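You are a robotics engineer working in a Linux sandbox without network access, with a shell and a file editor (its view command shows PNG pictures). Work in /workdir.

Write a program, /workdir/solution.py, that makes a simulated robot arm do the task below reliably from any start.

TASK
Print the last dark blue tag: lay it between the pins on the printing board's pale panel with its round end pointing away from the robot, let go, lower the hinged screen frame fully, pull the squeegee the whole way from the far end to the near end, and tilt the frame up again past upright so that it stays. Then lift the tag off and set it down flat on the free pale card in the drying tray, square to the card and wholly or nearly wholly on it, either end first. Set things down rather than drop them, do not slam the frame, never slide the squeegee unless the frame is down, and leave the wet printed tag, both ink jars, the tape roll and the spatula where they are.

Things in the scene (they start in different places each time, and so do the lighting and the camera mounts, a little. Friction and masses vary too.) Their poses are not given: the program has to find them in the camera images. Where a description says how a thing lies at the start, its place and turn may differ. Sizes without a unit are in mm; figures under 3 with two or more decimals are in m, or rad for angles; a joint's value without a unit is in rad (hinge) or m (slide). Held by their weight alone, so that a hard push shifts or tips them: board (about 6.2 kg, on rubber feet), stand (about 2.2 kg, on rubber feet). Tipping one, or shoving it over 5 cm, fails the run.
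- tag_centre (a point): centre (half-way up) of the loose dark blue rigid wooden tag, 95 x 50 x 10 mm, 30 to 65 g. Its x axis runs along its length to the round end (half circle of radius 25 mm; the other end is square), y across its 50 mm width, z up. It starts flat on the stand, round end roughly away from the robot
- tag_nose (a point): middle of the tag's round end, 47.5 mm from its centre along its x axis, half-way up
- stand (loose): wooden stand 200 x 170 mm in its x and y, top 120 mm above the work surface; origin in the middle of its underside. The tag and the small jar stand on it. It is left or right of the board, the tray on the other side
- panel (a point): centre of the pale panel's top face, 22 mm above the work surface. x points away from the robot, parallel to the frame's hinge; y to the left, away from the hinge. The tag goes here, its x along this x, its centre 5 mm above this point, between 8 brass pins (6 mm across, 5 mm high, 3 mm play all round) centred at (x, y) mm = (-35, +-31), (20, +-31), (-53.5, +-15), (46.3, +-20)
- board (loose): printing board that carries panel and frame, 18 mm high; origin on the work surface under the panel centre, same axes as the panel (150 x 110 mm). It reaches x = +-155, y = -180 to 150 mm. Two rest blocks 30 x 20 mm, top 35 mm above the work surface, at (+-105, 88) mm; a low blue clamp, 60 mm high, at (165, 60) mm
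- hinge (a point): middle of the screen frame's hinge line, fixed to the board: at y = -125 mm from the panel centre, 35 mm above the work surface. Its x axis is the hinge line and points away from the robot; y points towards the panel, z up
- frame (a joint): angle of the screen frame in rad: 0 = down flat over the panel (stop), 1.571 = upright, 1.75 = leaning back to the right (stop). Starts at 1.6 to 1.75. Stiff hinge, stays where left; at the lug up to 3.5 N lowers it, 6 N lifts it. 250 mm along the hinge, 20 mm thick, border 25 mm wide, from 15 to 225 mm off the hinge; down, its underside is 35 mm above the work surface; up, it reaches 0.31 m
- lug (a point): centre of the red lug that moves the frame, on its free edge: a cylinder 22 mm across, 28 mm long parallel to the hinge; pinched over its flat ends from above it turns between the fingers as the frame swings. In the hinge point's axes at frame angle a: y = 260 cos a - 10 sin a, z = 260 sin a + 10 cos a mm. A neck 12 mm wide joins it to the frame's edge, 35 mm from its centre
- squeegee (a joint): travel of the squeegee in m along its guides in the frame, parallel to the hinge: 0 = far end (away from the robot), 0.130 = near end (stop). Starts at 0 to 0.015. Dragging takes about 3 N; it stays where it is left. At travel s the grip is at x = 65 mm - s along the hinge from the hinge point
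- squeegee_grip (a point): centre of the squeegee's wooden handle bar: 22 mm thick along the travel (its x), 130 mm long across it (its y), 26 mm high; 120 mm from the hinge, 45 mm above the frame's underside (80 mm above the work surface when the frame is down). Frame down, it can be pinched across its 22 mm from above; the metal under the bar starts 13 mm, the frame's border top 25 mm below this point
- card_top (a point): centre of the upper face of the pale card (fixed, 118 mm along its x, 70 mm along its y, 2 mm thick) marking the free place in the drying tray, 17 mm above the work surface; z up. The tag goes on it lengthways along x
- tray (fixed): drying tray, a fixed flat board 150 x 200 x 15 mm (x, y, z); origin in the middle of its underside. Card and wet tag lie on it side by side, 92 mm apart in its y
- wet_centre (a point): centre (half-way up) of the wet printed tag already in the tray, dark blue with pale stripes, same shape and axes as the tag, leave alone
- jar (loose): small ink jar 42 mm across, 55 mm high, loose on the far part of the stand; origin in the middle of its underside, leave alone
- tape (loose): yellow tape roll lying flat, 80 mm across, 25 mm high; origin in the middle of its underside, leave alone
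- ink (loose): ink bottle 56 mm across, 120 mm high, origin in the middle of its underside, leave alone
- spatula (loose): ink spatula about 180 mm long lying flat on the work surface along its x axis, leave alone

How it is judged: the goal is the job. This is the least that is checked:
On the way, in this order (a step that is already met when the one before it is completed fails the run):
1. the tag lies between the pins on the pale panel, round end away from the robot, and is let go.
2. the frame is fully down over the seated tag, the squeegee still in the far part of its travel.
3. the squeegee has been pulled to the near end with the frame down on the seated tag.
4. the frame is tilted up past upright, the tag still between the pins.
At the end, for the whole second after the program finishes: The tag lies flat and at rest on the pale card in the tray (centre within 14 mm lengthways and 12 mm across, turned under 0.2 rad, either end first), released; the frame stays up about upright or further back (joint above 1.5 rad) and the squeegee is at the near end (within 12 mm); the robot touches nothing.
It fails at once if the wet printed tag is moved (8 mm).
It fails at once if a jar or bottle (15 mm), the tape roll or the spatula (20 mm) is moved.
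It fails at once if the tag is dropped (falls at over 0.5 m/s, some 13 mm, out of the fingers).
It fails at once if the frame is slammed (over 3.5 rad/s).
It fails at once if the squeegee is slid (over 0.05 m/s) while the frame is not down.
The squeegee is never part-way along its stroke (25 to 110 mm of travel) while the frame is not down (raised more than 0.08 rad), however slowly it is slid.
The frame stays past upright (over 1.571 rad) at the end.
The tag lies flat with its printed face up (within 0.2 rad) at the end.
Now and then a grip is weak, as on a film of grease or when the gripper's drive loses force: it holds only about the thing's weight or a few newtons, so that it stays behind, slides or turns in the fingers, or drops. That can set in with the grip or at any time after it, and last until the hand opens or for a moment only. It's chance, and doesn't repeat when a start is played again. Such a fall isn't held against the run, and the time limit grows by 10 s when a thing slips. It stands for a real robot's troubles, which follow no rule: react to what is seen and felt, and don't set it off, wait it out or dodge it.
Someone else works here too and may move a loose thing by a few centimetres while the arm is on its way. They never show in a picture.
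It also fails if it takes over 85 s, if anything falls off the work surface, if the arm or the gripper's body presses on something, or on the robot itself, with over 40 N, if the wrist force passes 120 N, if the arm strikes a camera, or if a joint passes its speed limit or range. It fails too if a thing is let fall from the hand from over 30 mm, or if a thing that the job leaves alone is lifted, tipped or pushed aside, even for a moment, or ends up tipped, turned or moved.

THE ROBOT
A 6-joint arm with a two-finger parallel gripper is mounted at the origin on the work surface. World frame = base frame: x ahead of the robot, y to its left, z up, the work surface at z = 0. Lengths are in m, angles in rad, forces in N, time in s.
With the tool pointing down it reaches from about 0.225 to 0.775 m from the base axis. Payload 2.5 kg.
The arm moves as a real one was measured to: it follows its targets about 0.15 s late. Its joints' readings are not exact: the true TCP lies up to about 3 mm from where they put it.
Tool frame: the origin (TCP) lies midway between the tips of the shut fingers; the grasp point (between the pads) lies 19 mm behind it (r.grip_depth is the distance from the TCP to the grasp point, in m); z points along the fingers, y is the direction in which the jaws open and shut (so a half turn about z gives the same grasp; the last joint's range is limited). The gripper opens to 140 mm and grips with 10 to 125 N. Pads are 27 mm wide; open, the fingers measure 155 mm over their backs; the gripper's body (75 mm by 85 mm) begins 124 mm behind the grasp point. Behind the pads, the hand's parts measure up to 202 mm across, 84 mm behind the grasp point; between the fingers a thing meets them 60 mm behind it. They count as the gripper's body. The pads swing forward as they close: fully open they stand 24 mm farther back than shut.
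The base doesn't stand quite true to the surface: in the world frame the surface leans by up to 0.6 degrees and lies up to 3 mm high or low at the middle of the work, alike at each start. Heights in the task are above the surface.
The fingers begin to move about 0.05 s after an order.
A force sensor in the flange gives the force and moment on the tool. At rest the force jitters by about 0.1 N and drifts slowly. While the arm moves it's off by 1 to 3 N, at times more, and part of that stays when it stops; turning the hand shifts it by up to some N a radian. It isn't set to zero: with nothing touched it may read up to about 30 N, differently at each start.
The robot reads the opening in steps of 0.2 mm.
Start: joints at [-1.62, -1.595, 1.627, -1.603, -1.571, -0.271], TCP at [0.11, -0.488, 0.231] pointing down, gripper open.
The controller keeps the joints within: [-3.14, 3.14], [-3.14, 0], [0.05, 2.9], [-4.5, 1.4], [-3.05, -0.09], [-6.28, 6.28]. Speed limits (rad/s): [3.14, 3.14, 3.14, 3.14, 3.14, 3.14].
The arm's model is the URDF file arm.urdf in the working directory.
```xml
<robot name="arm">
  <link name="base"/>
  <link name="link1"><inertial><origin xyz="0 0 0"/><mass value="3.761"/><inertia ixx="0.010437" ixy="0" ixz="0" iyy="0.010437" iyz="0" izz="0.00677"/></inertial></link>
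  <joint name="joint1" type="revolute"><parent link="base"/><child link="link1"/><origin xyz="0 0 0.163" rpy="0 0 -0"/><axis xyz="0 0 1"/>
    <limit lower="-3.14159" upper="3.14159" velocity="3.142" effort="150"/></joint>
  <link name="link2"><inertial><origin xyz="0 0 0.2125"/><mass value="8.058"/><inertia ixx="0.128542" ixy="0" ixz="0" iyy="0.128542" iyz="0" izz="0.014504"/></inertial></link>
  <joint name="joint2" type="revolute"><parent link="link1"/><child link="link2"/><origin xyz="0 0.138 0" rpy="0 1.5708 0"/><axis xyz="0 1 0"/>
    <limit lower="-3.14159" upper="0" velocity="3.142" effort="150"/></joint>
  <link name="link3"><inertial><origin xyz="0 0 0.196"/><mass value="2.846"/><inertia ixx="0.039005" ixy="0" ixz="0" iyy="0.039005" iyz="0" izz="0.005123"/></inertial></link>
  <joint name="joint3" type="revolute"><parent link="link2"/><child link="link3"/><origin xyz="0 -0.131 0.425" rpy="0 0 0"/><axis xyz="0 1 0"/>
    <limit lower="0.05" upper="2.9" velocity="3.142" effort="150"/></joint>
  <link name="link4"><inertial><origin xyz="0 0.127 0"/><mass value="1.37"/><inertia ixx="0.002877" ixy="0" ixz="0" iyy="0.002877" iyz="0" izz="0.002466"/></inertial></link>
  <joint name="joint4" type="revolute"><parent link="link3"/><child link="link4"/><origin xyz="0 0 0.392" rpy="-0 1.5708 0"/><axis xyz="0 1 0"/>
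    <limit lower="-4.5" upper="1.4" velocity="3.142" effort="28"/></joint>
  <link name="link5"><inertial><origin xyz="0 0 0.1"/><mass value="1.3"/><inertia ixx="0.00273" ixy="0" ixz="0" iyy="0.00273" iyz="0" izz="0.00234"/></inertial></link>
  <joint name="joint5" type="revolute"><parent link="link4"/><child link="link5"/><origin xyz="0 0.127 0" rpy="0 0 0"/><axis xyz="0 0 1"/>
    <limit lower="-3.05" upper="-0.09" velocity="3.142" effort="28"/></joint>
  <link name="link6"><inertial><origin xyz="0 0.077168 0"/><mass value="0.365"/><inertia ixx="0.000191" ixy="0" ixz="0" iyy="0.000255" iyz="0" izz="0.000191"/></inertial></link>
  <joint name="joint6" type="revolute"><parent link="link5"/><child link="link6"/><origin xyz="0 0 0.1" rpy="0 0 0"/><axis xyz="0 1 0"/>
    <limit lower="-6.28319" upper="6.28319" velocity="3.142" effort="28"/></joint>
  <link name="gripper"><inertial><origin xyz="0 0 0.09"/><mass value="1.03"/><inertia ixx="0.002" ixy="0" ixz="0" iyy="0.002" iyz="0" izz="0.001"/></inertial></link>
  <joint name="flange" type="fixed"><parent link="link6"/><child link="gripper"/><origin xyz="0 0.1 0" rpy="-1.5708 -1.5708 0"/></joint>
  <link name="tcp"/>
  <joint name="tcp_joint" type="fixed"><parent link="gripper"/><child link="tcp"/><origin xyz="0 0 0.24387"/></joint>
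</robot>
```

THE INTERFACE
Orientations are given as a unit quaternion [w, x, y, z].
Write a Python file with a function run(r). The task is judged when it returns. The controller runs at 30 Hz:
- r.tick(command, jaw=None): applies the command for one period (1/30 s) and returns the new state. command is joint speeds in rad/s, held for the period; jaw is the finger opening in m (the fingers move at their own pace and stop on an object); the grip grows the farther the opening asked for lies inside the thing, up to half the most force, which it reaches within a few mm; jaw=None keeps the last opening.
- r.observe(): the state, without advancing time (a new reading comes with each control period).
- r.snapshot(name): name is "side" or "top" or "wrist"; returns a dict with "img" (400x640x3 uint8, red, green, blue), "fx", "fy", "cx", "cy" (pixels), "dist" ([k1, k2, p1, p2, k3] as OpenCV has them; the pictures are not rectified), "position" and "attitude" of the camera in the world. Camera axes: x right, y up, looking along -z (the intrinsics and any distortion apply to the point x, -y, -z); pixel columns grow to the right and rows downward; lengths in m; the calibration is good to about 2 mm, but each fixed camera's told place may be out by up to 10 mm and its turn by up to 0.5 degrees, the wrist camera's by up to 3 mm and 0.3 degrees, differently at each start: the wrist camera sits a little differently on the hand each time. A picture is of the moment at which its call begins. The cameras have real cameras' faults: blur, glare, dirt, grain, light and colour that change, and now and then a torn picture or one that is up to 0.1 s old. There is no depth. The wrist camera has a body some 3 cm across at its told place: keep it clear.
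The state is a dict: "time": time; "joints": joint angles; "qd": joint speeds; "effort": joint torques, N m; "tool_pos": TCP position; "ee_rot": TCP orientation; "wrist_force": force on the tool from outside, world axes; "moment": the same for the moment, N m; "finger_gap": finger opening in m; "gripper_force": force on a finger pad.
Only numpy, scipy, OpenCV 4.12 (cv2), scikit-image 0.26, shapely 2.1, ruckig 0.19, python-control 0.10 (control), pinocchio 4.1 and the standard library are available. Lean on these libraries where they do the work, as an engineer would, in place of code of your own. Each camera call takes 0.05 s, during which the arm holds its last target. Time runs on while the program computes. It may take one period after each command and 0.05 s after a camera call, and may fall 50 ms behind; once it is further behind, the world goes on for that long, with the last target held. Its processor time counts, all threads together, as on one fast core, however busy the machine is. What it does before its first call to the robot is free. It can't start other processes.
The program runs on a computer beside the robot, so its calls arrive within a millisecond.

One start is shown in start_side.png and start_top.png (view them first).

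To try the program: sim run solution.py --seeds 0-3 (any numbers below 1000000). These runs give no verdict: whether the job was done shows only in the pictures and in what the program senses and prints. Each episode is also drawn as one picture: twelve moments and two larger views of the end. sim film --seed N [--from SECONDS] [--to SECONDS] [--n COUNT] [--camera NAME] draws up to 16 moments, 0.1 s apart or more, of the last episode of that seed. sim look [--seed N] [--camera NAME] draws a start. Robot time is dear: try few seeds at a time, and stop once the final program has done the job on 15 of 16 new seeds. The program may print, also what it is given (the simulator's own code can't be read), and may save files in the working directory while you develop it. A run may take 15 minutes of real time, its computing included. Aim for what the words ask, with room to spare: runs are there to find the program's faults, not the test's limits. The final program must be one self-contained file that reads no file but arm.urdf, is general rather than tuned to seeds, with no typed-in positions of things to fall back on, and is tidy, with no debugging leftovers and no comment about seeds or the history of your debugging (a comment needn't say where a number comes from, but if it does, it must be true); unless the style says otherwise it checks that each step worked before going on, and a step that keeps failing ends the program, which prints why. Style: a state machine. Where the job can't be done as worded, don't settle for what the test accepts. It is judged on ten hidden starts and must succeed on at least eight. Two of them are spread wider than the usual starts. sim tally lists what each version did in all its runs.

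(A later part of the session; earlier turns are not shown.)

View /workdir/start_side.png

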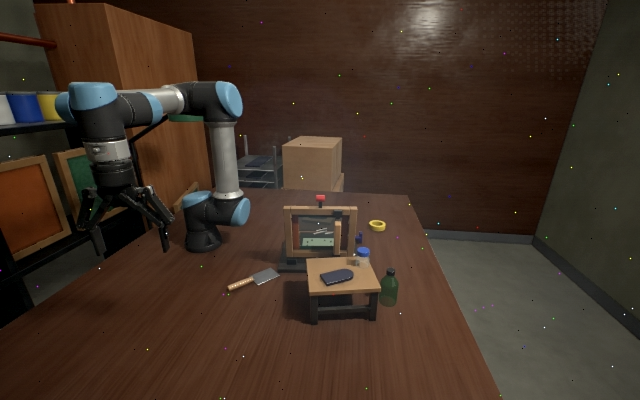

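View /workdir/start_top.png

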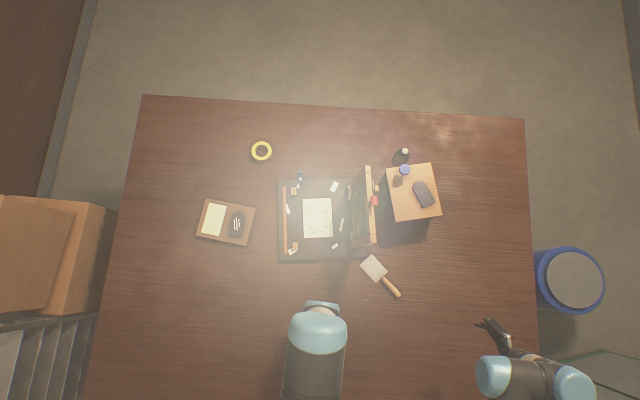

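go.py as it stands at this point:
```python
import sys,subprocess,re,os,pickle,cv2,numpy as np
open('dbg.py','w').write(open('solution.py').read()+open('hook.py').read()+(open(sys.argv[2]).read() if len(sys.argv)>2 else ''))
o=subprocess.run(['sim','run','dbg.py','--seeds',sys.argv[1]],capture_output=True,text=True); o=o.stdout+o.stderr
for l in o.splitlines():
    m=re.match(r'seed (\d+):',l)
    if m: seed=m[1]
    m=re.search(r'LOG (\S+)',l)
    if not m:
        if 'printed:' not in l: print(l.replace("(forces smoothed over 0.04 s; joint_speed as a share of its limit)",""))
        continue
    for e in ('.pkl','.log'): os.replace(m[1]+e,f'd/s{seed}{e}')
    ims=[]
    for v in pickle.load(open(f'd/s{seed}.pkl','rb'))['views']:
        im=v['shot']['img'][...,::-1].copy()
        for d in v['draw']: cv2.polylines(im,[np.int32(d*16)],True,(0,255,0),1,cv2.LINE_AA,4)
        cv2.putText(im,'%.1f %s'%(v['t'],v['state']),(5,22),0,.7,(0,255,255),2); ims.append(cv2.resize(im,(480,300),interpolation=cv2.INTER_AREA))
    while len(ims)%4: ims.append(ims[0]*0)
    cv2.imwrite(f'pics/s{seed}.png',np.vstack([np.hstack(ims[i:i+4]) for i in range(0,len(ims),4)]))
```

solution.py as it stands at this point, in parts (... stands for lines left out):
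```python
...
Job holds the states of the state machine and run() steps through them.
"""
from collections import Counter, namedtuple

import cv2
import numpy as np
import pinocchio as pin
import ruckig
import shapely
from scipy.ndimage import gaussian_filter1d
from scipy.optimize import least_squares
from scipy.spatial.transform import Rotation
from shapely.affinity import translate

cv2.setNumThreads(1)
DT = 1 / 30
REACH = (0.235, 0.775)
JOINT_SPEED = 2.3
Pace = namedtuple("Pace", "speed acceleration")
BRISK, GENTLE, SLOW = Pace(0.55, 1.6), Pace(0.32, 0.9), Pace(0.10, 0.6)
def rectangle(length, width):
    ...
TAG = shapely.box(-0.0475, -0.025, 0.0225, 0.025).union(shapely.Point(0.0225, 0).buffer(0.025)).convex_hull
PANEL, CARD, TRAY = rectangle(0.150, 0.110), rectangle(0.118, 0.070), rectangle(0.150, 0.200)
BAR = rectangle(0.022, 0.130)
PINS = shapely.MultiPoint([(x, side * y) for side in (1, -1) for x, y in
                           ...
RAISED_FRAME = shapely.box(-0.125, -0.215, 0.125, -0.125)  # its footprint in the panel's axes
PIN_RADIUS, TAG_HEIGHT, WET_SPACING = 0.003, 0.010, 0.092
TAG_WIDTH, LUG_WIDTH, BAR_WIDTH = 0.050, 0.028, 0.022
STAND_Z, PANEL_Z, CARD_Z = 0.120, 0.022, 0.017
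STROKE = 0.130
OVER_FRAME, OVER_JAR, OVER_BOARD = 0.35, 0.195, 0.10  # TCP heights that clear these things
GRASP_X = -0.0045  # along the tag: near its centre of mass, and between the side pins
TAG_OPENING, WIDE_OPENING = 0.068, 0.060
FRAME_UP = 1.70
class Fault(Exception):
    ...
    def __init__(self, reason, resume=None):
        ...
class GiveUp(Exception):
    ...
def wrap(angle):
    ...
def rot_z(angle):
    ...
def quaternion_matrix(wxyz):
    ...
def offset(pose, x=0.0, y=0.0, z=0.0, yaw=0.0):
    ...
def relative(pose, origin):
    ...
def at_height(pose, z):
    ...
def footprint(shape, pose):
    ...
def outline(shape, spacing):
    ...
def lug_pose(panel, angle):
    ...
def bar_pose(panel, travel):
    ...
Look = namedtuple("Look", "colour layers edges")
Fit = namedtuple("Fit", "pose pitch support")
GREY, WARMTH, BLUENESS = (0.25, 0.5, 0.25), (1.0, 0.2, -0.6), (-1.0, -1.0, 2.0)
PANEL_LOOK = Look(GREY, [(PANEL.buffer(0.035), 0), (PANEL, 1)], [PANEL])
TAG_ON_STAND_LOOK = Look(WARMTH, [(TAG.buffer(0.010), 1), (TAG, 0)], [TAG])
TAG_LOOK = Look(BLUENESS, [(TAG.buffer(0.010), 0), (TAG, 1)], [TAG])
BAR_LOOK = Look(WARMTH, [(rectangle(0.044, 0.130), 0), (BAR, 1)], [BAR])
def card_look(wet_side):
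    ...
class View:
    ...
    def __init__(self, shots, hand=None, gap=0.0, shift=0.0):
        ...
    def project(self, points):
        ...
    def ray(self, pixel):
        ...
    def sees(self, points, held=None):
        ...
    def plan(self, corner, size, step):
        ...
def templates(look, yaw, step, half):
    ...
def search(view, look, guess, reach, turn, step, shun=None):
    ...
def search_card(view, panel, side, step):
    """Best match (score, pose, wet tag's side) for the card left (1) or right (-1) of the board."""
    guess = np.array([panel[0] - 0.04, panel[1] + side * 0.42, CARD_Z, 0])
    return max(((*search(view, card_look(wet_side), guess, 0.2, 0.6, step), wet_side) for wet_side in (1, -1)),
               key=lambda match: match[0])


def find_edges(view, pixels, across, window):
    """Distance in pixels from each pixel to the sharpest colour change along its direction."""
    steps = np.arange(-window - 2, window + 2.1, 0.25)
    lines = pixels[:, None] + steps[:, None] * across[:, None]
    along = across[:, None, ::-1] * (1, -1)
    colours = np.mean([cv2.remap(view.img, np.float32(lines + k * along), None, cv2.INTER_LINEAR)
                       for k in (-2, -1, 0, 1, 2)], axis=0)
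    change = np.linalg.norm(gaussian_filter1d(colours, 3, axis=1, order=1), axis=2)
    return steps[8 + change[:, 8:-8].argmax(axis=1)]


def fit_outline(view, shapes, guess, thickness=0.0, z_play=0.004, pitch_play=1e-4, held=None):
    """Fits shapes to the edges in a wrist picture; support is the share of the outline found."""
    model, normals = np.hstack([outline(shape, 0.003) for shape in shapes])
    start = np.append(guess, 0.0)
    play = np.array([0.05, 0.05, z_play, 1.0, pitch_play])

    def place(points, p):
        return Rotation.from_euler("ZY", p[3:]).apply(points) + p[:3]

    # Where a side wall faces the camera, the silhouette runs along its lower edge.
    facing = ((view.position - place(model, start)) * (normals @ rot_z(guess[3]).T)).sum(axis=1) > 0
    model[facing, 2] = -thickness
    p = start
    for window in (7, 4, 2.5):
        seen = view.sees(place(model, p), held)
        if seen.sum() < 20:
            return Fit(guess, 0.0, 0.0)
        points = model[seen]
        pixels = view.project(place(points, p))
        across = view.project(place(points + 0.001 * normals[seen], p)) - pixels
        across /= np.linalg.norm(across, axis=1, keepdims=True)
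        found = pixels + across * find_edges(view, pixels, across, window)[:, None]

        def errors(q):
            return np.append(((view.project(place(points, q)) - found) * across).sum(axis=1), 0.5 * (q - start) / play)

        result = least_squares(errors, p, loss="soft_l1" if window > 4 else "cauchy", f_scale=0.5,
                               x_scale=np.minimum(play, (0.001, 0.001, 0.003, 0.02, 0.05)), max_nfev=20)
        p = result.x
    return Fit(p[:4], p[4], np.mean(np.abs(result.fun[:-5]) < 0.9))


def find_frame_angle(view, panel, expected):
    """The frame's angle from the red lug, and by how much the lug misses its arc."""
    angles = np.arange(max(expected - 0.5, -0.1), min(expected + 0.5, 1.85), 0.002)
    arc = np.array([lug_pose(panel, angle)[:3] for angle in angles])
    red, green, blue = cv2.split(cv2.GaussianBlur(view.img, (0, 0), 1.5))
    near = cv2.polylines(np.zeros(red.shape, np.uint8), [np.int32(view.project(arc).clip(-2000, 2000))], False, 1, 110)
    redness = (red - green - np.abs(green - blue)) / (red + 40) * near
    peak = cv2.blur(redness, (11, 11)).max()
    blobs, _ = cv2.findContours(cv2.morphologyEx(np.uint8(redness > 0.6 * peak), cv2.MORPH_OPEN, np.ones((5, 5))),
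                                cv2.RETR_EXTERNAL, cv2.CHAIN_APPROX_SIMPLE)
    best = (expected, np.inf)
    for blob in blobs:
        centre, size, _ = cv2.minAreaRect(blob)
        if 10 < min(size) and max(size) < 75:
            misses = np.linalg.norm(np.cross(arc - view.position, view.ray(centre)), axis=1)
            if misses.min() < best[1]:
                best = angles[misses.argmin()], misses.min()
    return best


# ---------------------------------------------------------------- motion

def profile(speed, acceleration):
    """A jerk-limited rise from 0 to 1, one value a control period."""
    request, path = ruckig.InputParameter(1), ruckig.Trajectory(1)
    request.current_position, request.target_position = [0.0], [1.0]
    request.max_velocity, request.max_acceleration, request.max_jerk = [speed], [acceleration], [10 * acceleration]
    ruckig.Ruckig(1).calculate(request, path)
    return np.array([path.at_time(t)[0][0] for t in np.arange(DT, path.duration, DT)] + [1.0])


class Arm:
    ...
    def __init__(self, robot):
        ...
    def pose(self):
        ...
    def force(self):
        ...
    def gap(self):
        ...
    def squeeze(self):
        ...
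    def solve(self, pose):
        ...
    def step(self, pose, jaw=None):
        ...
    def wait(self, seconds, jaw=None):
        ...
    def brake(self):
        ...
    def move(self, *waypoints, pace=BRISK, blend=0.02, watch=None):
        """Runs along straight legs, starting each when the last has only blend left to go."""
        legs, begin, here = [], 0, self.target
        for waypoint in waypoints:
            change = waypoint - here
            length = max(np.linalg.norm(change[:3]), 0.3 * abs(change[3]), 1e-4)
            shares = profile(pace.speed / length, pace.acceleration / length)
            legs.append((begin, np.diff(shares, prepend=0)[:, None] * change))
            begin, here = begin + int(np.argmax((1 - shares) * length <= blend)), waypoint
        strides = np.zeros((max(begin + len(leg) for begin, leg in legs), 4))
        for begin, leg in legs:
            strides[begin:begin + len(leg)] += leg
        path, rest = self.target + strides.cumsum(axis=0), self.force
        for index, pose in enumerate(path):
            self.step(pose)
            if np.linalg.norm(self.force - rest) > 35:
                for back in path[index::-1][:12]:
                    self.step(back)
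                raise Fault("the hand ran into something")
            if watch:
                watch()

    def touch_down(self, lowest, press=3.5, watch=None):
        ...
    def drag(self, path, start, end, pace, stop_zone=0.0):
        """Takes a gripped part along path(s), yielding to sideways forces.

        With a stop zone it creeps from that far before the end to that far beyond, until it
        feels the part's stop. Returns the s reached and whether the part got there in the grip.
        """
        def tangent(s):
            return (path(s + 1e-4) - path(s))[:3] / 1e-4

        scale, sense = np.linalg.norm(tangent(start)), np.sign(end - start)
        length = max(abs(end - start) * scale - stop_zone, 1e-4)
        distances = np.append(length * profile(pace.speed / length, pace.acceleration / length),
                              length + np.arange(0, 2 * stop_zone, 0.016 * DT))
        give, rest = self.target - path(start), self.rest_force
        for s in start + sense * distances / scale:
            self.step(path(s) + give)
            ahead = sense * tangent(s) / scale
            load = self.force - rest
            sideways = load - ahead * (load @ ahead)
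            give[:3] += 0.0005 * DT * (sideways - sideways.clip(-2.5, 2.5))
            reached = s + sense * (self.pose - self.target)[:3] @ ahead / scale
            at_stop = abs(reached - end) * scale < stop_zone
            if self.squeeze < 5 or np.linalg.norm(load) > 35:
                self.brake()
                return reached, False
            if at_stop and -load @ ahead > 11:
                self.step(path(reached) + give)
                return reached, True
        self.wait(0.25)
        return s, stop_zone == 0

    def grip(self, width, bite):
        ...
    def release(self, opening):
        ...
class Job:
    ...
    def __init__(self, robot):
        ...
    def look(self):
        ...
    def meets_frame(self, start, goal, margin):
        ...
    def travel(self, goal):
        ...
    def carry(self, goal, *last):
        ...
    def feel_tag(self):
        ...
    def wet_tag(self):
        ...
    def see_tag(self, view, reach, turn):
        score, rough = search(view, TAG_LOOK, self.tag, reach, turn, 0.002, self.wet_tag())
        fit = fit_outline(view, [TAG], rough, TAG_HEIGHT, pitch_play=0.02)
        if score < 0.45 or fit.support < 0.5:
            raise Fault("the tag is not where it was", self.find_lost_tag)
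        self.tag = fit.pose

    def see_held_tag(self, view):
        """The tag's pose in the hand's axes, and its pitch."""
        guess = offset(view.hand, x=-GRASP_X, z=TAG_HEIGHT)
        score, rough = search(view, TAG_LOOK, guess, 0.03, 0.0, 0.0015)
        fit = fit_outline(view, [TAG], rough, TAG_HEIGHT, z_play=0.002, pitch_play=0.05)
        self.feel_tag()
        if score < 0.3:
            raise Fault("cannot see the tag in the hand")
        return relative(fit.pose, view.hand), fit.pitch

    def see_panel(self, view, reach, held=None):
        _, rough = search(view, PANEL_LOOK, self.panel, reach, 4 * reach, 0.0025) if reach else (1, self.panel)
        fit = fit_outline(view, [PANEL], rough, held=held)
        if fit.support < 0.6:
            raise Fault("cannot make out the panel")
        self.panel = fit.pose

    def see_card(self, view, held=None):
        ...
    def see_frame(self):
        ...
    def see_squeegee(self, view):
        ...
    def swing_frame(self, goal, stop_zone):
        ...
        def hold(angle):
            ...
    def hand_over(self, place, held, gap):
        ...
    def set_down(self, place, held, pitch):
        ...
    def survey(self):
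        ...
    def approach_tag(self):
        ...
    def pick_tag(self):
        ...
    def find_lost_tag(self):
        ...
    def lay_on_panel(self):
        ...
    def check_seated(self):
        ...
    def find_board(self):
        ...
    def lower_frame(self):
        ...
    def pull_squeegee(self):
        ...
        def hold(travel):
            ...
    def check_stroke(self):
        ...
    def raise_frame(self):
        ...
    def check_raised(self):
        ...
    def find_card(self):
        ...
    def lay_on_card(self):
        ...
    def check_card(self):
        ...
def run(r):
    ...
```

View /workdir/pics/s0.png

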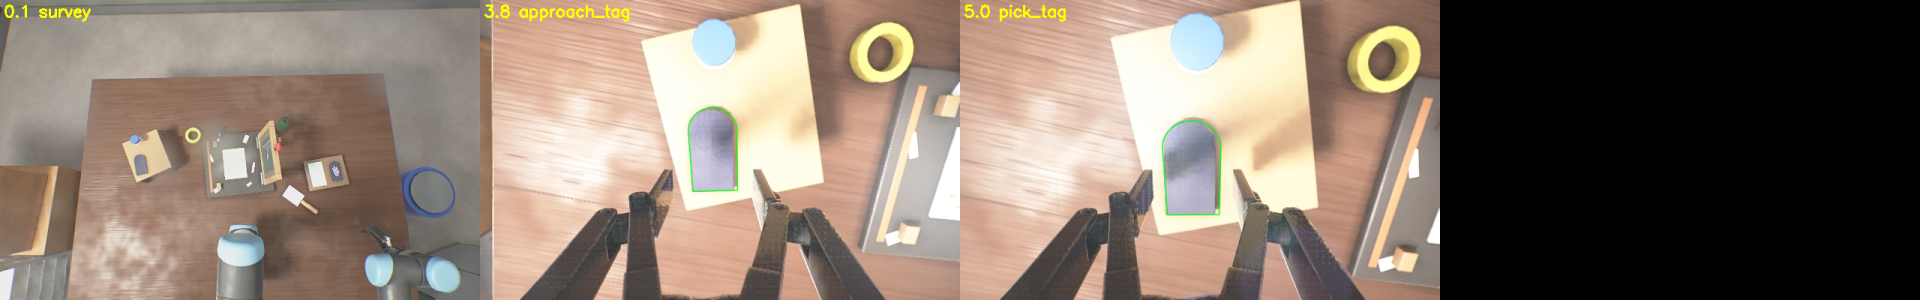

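```bash
cd /workdir; cat > t1.py <<'E'
from solution import *
import pickle,glob
rows=[]
for f in sorted(glob.glob('d/p1*')):
    D={l:(sh,p) for l,sh,p in pickle.load(open(f,'rb'))}
    a=[];b=[]
    for l in ('tag','tag2','held','panel2','card2'):
        im=View(D[l][0]).img[135:315,250:370]
        a.append(cv2.resize(im[...,::-1],None,fx=3,fy=3,interpolation=cv2.INTER_NEAREST))
        g=im@np.float32(BLUENESS)
        b.append(cv2.resize(np.dstack([128+g*1.5]*3),None,fx=3,fy=3,interpolation=cv2.INTER_NEAREST))
    rows+=[np.hstack(a),np.hstack(b)]
cv2.imwrite('pics/m.png',np.vstack(rows).clip(0,255).astype(np.uint8))
E
python3 t1.py
```

View /workdir/pics/m.png

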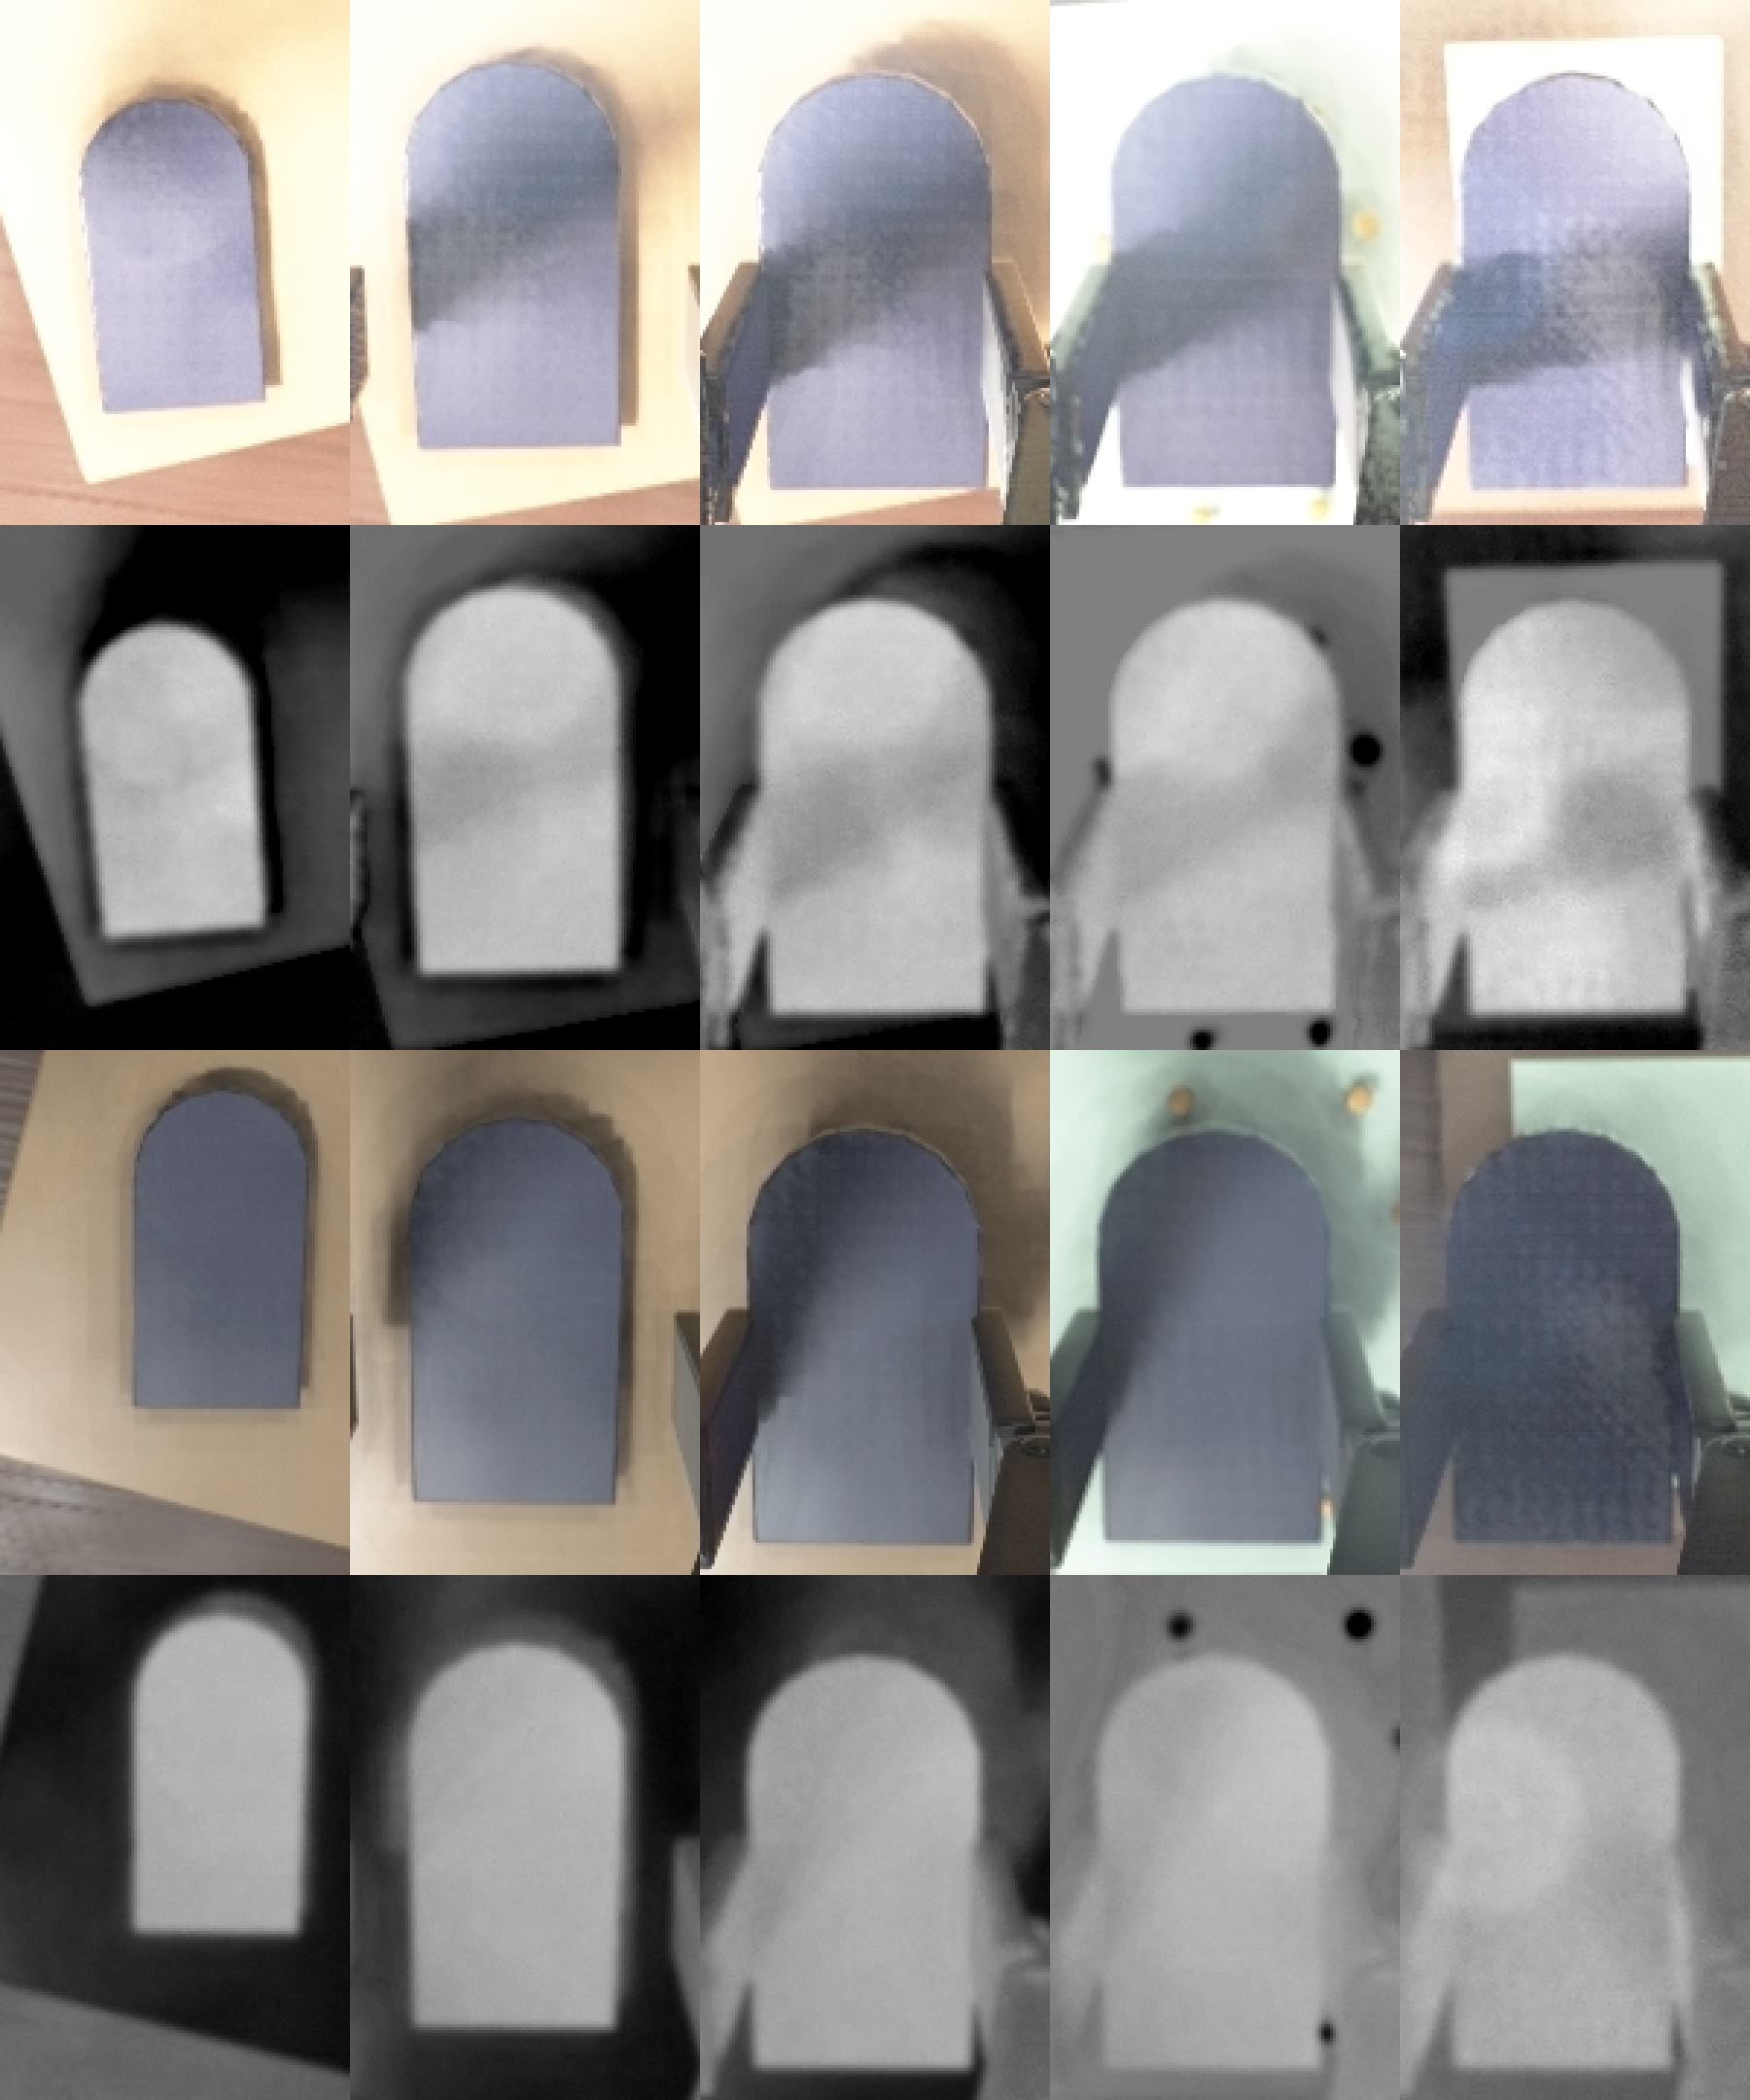

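```bash
cd /workdir; cat > ed.py <<'E'
def ed(*pairs):
    s=open('/workdir/solution.py').read()
    for a,b in zip(pairs[::2],pairs[1::2]):
        if isinstance(a,tuple):
            i=s.index(a[0]); j=s.index(a[1],i); s=s[:i]+b+s[j:]
        else:
            assert a in s,a
            s=s.replace(a,b)
    open('/workdir/solution.py','w').write(s)
E
python3 - <<'E'
from ed import ed
ed("import ruckig\n","",
("def profile(","class Arm"),'''def profile(length, pace):
    """Shares of a length covered at each control period by a jerk-limited move from rest to rest."""
    speed = min(pace.speed, np.sqrt(length * pace.acceleration))
    speeds = np.ones(1)
    for seconds in (length / speed, speed / pace.acceleration, 0.09):
        speeds = np.convolve(speeds, np.ones(int(np.ceil(seconds / DT))))
    return speeds.cumsum() / speeds.sum()


''',
"profile(pace.speed / length, pace.acceleration / length)","profile(length, pace)",
("def find_edges","    steps ="),'''def find_edges(view, pixels, across, window, colour):
    """Distance in pixels to the sharpest edge across each pixel; given a colour, one where it fades."""
''',
("    change = np.linalg.norm(gauss","    return steps"),'''    slopes = gaussian_filter1d(colours, 3, axis=1, order=1)
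    change = np.linalg.norm(slopes, axis=2)
    if colour is not None:
        change *= -slopes @ colour
''',
"guess, thickness=0.0,","guess, colour=None, thickness=0.0,",
"across, window)[:, None]","across, window, colour)[:, None]",
("        def errors(q)","def find_frame_angle"),'''        def misses(q):
            return ((view.project(place(points, q)) - found) * across).sum(axis=1)

        for _ in range(3):
            weights = 1 / np.hypot(1, misses(p) / (window / 6))
            p = least_squares(lambda q: np.append(weights * misses(q), (q - start) / play), p, method="lm", xtol=1e-5).x
    return Fit(p[:4], p[4], np.mean(np.abs(misses(p)) < 1))


''',
"[TAG], rough, TAG_HEIGHT","[TAG], rough, BLUENESS, TAG_HEIGHT",
"[PANEL], rough, held","[PANEL], rough, GREY, held")
E
cat > t1.py <<'E'
from solution import *
import pickle,glob,time
np.set_printoptions(precision=4,suppress=True,linewidth=200)
for f in sorted(glob.glob('d/p1*')):
    D={l:(sh,p) for l,sh,p in pickle.load(open(f,'rb'))}
    for l in ('tag','tag2','held','lug','lug2','panel','panel2','card','card2'):
        sh,p=D[l]; v=View(sh,p,{'tag':.14,'tag2':.07}.get(l,.046))
        g=at_height(p,.13) if 'tag' in l else offset(p,z=.01)
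        t=time.process_time();s,r=search(v,TAG_LOOK,g,.03,.1,.002); F=fit_outline(v,[TAG],r,BLUENESS,.01,.003,.05)
        print(l,round(s,2),F.pose,relative(F.pose,p),np.array(F[1:]),round(time.process_time()-t,3))
        if 'panel' in l:
            s,r=search(v,PANEL_LOOK,at_height(p,.022),.05,.2,.0025);print('    P',s,fit_outline(v,[PANEL],r,GREY,held=TAG))
E
python3 t1.py
```

```text
tag 0.87 [0.4763 0.4548 0.1257 0.2247] [-0.0134  0.0029 -0.0745  0.0747] [-0.0146  0.809 ] 0.048
tag2 0.86 [0.4772 0.4541 0.127  0.2239] [ 0.0041  0.0024 -0.0152  0.0142] [-0.0014  0.8989] 0.042
held 0.72 [0.4774 0.4507 0.1485 0.2225] [ 0.0036 -0.0011  0.0066  0.0125] [-0.0446  0.9024] 0.038
lug 0.62 [ 0.4986 -0.1234  0.3564 -1.5551] [ 0.0034 -0.0014  0.0065  0.0155] [-0.053  0.9  ] 0.04
lug2 0.65 [ 0.5013 -0.1164  0.357   1.5779] [ 0.0036 -0.0013  0.007   0.0073] [-0.0509  0.9268] 0.041
panel 0.74 [0.5032 0.0287 0.1078 0.017 ] [ 0.0033 -0.0013  0.0057  0.017 ] [-0.031   0.9024] 0.044
    P 0.33028292655944824 Fit(pose=array([0.4931, 0.0267, 0.0249, 0.0769]), pitch=np.float64(-2.8359803689873624e-08), support=np.float64(1.0))
panel2 0.75 [0.503  0.0288 0.0418 0.0062] [ 0.003  -0.0012  0.0048  0.0062] [-0.052  0.925] 0.044
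    P 0.4467862844467163 Fit(pose=array([0.493 , 0.0263, 0.0245, 0.0769]), pitch=np.float64(2.359358198174408e-06), support=np.float64(1.0))
card 0.65 [ 0.4381 -0.381   0.207   0.1371] [ 0.004  -0.0015  0.0068  0.0171] [-0.0193  0.9024] 0.042
card2 0.7 [ 0.4375 -0.3808  0.0651  0.1321] [ 0.0034 -0.0013  0.0049  0.0121] [-0.0291  0.9268] 0.043
tag 0.91 [0.4005 0.3572 0.1303 0.1321] [ 0.0048 -0.0116 -0.0699 -0.0179] [-0.0115  0.6742] 0.048
tag2 0.82 [0.3985 0.3574 0.127  0.1271] [ 0.0019  0.0022 -0.0152 -0.0228] [-0.0212  0.8989] 0.048
held 0.73 [0.399  0.3569 0.1477 0.1402] [ 0.0022  0.0017  0.0058 -0.0098] [-0.026   0.9756] 0.041
lug 0.63 [ 0.4971 -0.0936  0.3634 -1.5119] [ 0.0046 -0.0024  0.0134  0.1586] [0.0551 0.4524] 0.047
lug2 0.58 [ 0.4981 -0.0865  0.356   1.4542] [ 0.0025  0.0022  0.0061 -0.0164] [-0.0299  0.7561] 0.044
panel 0.67 [ 0.5176  0.0616  0.1078 -0.1233] [ 0.0025  0.0018  0.0057 -0.0233] [-0.0349  1.    ] 0.042
    P 0.5542036890983582 Fit(pose=array([ 0.5231,  0.0484,  0.022 , -0.0938]), pitch=np.float64(2.0188636275889838e-07), support=np.float64(1.0))
panel2 0.73 [ 0.5173  0.0612  0.0431 -0.1108] [ 0.0022  0.0014  0.0061 -0.0108] [-0.0499  0.9756] 0.038
    P 0.6216224431991577 Fit(pose=array([ 0.5231,  0.0482,  0.0213, -0.0934]), pitch=np.float64(1.8073202219593742e-07), support=np.float64(1.0))
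card 0.66 [ 0.4603 -0.3125  0.206   0.1171] [ 0.0025  0.0011  0.0059 -0.0029] [-0.0327  0.95  ] 0.038
card2 0.7 [ 0.46   -0.3122  0.0661  0.1133] [ 0.0023  0.0015  0.0059 -0.0067] [-0.0454  0.9756] 0.04
```

```bash
cd /workdir; python3 - <<'E'
from ed import ed
ed('''    start = np.append(guess, 0.0)
    play = np.array([0.05, 0.05, z_play, 1.0, pitch_play])
''','''    start = np.append(guess, (0.0, 0.0))  # the pose, its pitch, and how many pixels glare shifts an edge
    play = np.array([0.05, 0.05, z_play, 1.0, pitch_play, 0.4])
''','"ZY", p[3:])','"ZY", p[3:5])',"- found) * across).sum(axis=1)\n","- found) * across).sum(axis=1) + q[5]\n")
E
python3 t1.py;python3 go.py 0; cat d/s0.log
```

View /workdir/pics/s0.png

```text
tag 0.87 [0.477  0.4548 0.1275 0.2233] [-0.0127  0.0027 -0.0727  0.0733] [-0.005   0.8539] 0.047
tag2 0.86 [0.4776 0.4541 0.1281 0.2225] [ 0.0045  0.0023 -0.0142  0.0128] [-0.0024  0.9101] 0.042
held 0.72 [0.4776 0.4506 0.149  0.2222] [ 0.0038 -0.0011  0.0071  0.0122] [-0.0462  0.9048] 0.042
lug 0.62 [ 0.4986 -0.1236  0.357  -1.5567] [ 0.0037 -0.0014  0.0071  0.0139] [-0.0498  0.9   ] 0.041
lug2 0.65 [ 0.5013 -0.1164  0.3574  1.5771] [ 0.0036 -0.0013  0.0074  0.0065] [-0.0538  0.9268] 0.038
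panel 0.74 [0.5035 0.0287 0.1084 0.017 ] [ 0.0036 -0.0013  0.0063  0.0171] [-0.0248  0.9268] 0.038
    P 0.33028292655944824 Fit(pose=array([0.493 , 0.0267, 0.0244, 0.0772]), pitch=np.float64(3.303752557799468e-08), support=np.float64(1.0))
panel2 0.75 [0.5033 0.0288 0.0424 0.0077] [ 0.0034 -0.0013  0.0054  0.0077] [-0.0468  0.9268] 0.039
    P 0.4467862844467163 Fit(pose=array([0.4931, 0.0263, 0.0246, 0.0769]), pitch=np.float64(2.191751041516474e-06), support=np.float64(1.0))
card 0.65 [ 0.4384 -0.3811  0.2073  0.1395] [ 0.0042 -0.0016  0.0071  0.0195] [-0.0128  0.9268] 0.039
card2 0.7 [ 0.4379 -0.3809  0.0657  0.1309] [ 0.0038 -0.0014  0.0055  0.0109] [-0.0181  0.9268] 0.038
tag 0.91 [0.4004 0.3572 0.1298 0.1321] [ 0.0047 -0.0116 -0.0704 -0.0179] [-0.0109  0.6854] 0.04
tag2 0.82 [0.3987 0.3574 0.1275 0.1262] [ 0.002   0.0022 -0.0147 -0.0238] [-0.0232  0.8876] 0.042
held 0.73 [0.3993 0.3569 0.1483 0.1408] [ 0.0025  0.0017  0.0064 -0.0092] [-0.0202  0.9756] 0.036
lug 0.63 [ 0.4974 -0.0935  0.3637 -1.5221] [ 0.0045 -0.0022  0.0138  0.1484] [0.0549 0.4524] 0.043
lug2 0.58 [ 0.4984 -0.0865  0.3561  1.4584] [ 0.0026  0.0018  0.0062 -0.0122] [-0.0206  0.8049] 0.039
panel 0.67 [ 0.5178  0.0614  0.1087 -0.1171] [ 0.0027  0.0016  0.0066 -0.0171] [-0.0366  1.    ] 0.037
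    P 0.5542036890983582 Fit(pose=array([ 0.5231,  0.0484,  0.0219, -0.0937]), pitch=np.float64(1.965964024982695e-07), support=np.float64(1.0))
panel2 0.73 [ 0.5174  0.0611  0.0435 -0.108 ] [ 0.0024  0.0013  0.0065 -0.008 ] [-0.0467  0.9756] 0.039
    P 0.6216224431991577 Fit(pose=array([ 0.5231,  0.0482,  0.0212, -0.0938]), pitch=np.float64(2.32251127311159e-07), support=np.float64(1.0))
card 0.66 [ 0.4606 -0.3125  0.2067  0.1149] [ 0.0028  0.0012  0.0065 -0.0051] [-0.03   0.925] 0.04
card2 0.7 [ 0.4603 -0.3122  0.0666  0.1116] [ 0.0025  0.0015  0.0064 -0.0084] [-0.0424  0.9756] 0.04
seed 0: ran (52.38 s, 1.48 s of it while the program computed)
  peaks : {'wrist_N': 25.01, 'joint_speed': 0.69}
    7.5 lay_on_panel: the tag slipped out of the fingers; trying again
    seat [ 0.0025  0.0004  0.0034 -0.0013]
    37.6 check_stroke: the squeegee is short of the near end; trying again
    40.2 pull_squeegee: did not feel the squeegee reach its stop; trying again
    43.9 pull_squeegee: did not feel the squeegee reach its stop; trying again
    47.5 pull_squeegee: did not feel the squeegee reach its stop; trying again
    51.1 Gave up in pull_squeegee: did not feel the squeegee reach its stop
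seed 0 drawn, picture: /workdir/pics/film_6_0.png
1 run
0.0 survey
0.6 approach_tag
   search ['TAG_LOOK'] 0.85 [0.479  0.454  0.13   0.2342]
   fit ['TAG'] [0.4772 0.4543 0.1267 0.2169] pitch 0.000 sup 0.90 rel [ 0.0065  0.0029 -0.0735  0.0294]
3.8 pick_tag
   search ['TAG_LOOK'] 0.81 [0.4772 0.4543 0.1267 0.2169]
   fit ['TAG'] [0.4771 0.454  0.1271 0.2253] pitch -0.001 sup 0.91 rel [ 0.0044 -0.0003 -0.0078  0.0084]
   6.1 touch_down 0.11846178767296585 gap 0.0681 sq 5.5 dF [ 3.5  2.3 11.3]
   7.0 grip True gap 0.0493 sq 11.1 dF [2.7 1.4 7.2]
7.3 lay_on_panel
!! lay_on_panel: the tag slipped out of the fingers; trying again
7.5 find_lost_tag
   search ['TAG_LOOK'] 0.69 [0.4688 0.4531 0.021  0.2253]
   search ['TAG_LOOK'] 0.83 [0.4808 0.4531 0.13   0.2253]
9.8 approach_tag
   search ['TAG_LOOK'] 0.85 [0.4788 0.4511 0.13   0.2253]
   fit ['TAG'] [0.4778 0.4516 0.1266 0.2304] pitch 0.002 sup 0.89 rel [ 0.0168 -0.0008 -0.0738  0.0051]
11.1 pick_tag
   search ['TAG_LOOK'] 0.81 [0.4778 0.4516 0.1266 0.2304]
   fit ['TAG'] [0.4779 0.4516 0.127  0.2363] pitch 0.002 sup 0.88 rel [ 0.0046 -0.     -0.0078  0.0059]
   13.5 touch_down 0.1183537771112047 gap 0.0681 sq 6.0 dF [ 3.6  1.7 12.2]
   14.3 grip True gap 0.0464 sq 61.4 dF [3.4 1.2 6.8]
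14.7 lay_on_panel
   search ['TAG_LOOK'] 0.74 [0.4625 0.0263 0.0922 0.0555]
   fit ['TAG'] [0.4596 0.0256 0.09   0.0987] pitch -0.040 sup 0.88 rel [ 0.0045 -0.0021  0.0078  0.0432]
   search ['PANEL_LOOK'] 0.57 [0.4925 0.025  0.022  0.0841]
   fit ['PANEL'] [0.4924 0.0258 0.0243 0.0758] pitch -0.000 sup 1.00 rel [ 0.0373 -0.0038 -0.0579  0.0203]
   search ['TAG_LOOK'] 0.74 [0.4936 0.028  0.0525 0.0757]
   fit ['TAG'] [0.4919 0.0286 0.0499 0.0844] pitch -0.071 sup 0.90 rel [0.0044 0.0006 0.0073 0.0087]
   fit ['PANEL'] [0.4929 0.0281 0.0249 0.0767] pitch 0.000 sup 1.00 rel [ 0.0054  0.0001 -0.0176  0.001 ]
   20.4 touch_down 0.021664890564593135 gap 0.0464 sq 63.5 dF [ 3.3  1.3 19.3]
20.9 check_seated
   search ['PANEL_LOOK'] 0.7 [0.4929 0.0281 0.0249 0.0767]
   fit ['PANEL'] [0.492  0.0277 0.0249 0.0769] pitch 0.000 sup 1.00 rel [ 0.0436 -0.0003 -0.0601  0.0002]
   search ['TAG_LOOK'] 0.82 [0.4949 0.0281 0.0349 0.0767]
   fit ['TAG'] [0.4944 0.0282 0.0283 0.0756] pitch -0.001 sup 0.91 rel [ 0.0461  0.     -0.0567 -0.0011]
22.0 lower_frame
   lug [1.7    1.786  0.0043]
   26.2 grip True gap 0.0264 sq 34.7 dF [22.6  1.1  5. ]
   29.9 drag (np.float64(0.00018985576457204376), True) gap 0.0262 sq 38.3 dF [29.5  8.4 23.5]
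30.3 pull_squeegee
   lug [ 0.     -0.1     0.0072]
   search ['BAR_LOOK'] 0.72 [0.5594 0.0302 0.0959 0.0769]
   33.6 grip True gap 0.0195 sq 42.6 dF [12.3  0.9 14.7]
   36.1 drag (np.float64(0.1294000559038914), True) gap 0.0195 sq 41.2 dF [30.4  2.8 24.1]
36.5 check_stroke
   lug [ 0.    -0.1    0.007]
   search ['BAR_LOOK'] 0.65 [0.5579 0.0317 0.0959 0.0769]
!! check_stroke: the squeegee is short of the near end; trying again
37.6 pull_squeegee
   lug [ 0.     -0.1     0.0077]
   search ['BAR_LOOK'] 0.7 [0.5579 0.0317 0.0959 0.0769]
   39.8 grip False gap 0.0179 sq 0.0 dF [0.4 0.4 0.2]
!! pull_squeegee: did not feel the squeegee reach its stop; trying again
40.2 pull_squeegee
   lug [ 0.     -0.1     0.0073]
   search ['BAR_LOOK'] 0.66 [0.5579 0.0317 0.0959 0.0769]
   43.5 grip False gap 0.0179 sq 0.0 dF [0.5 0.3 0.4]
!! pull_squeegee: did not feel the squeegee reach its stop; trying again
43.9 pull_squeegee
   lug [ 0.    -0.1    0.007]
   search ['BAR_LOOK'] 0.66 [0.5579 0.0317 0.0959 0.0769]
   47.1 grip False gap 0.0179 sq 0.0 dF [0.3 0.7 0.2]
!! pull_squeegee: did not feel the squeegee reach its stop; trying again
47.5 pull_squeegee
   lug [ 0.     -0.1     0.0066]
   search ['BAR_LOOK'] 0.66 [0.5579 0.0317 0.0959 0.0769]
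   50.7 grip False gap 0.0179 sq 0.0 dF [0.8 0.3 0.9]
!! Gave up in pull_squeegee: did not feel the squeegee reach its stop
```

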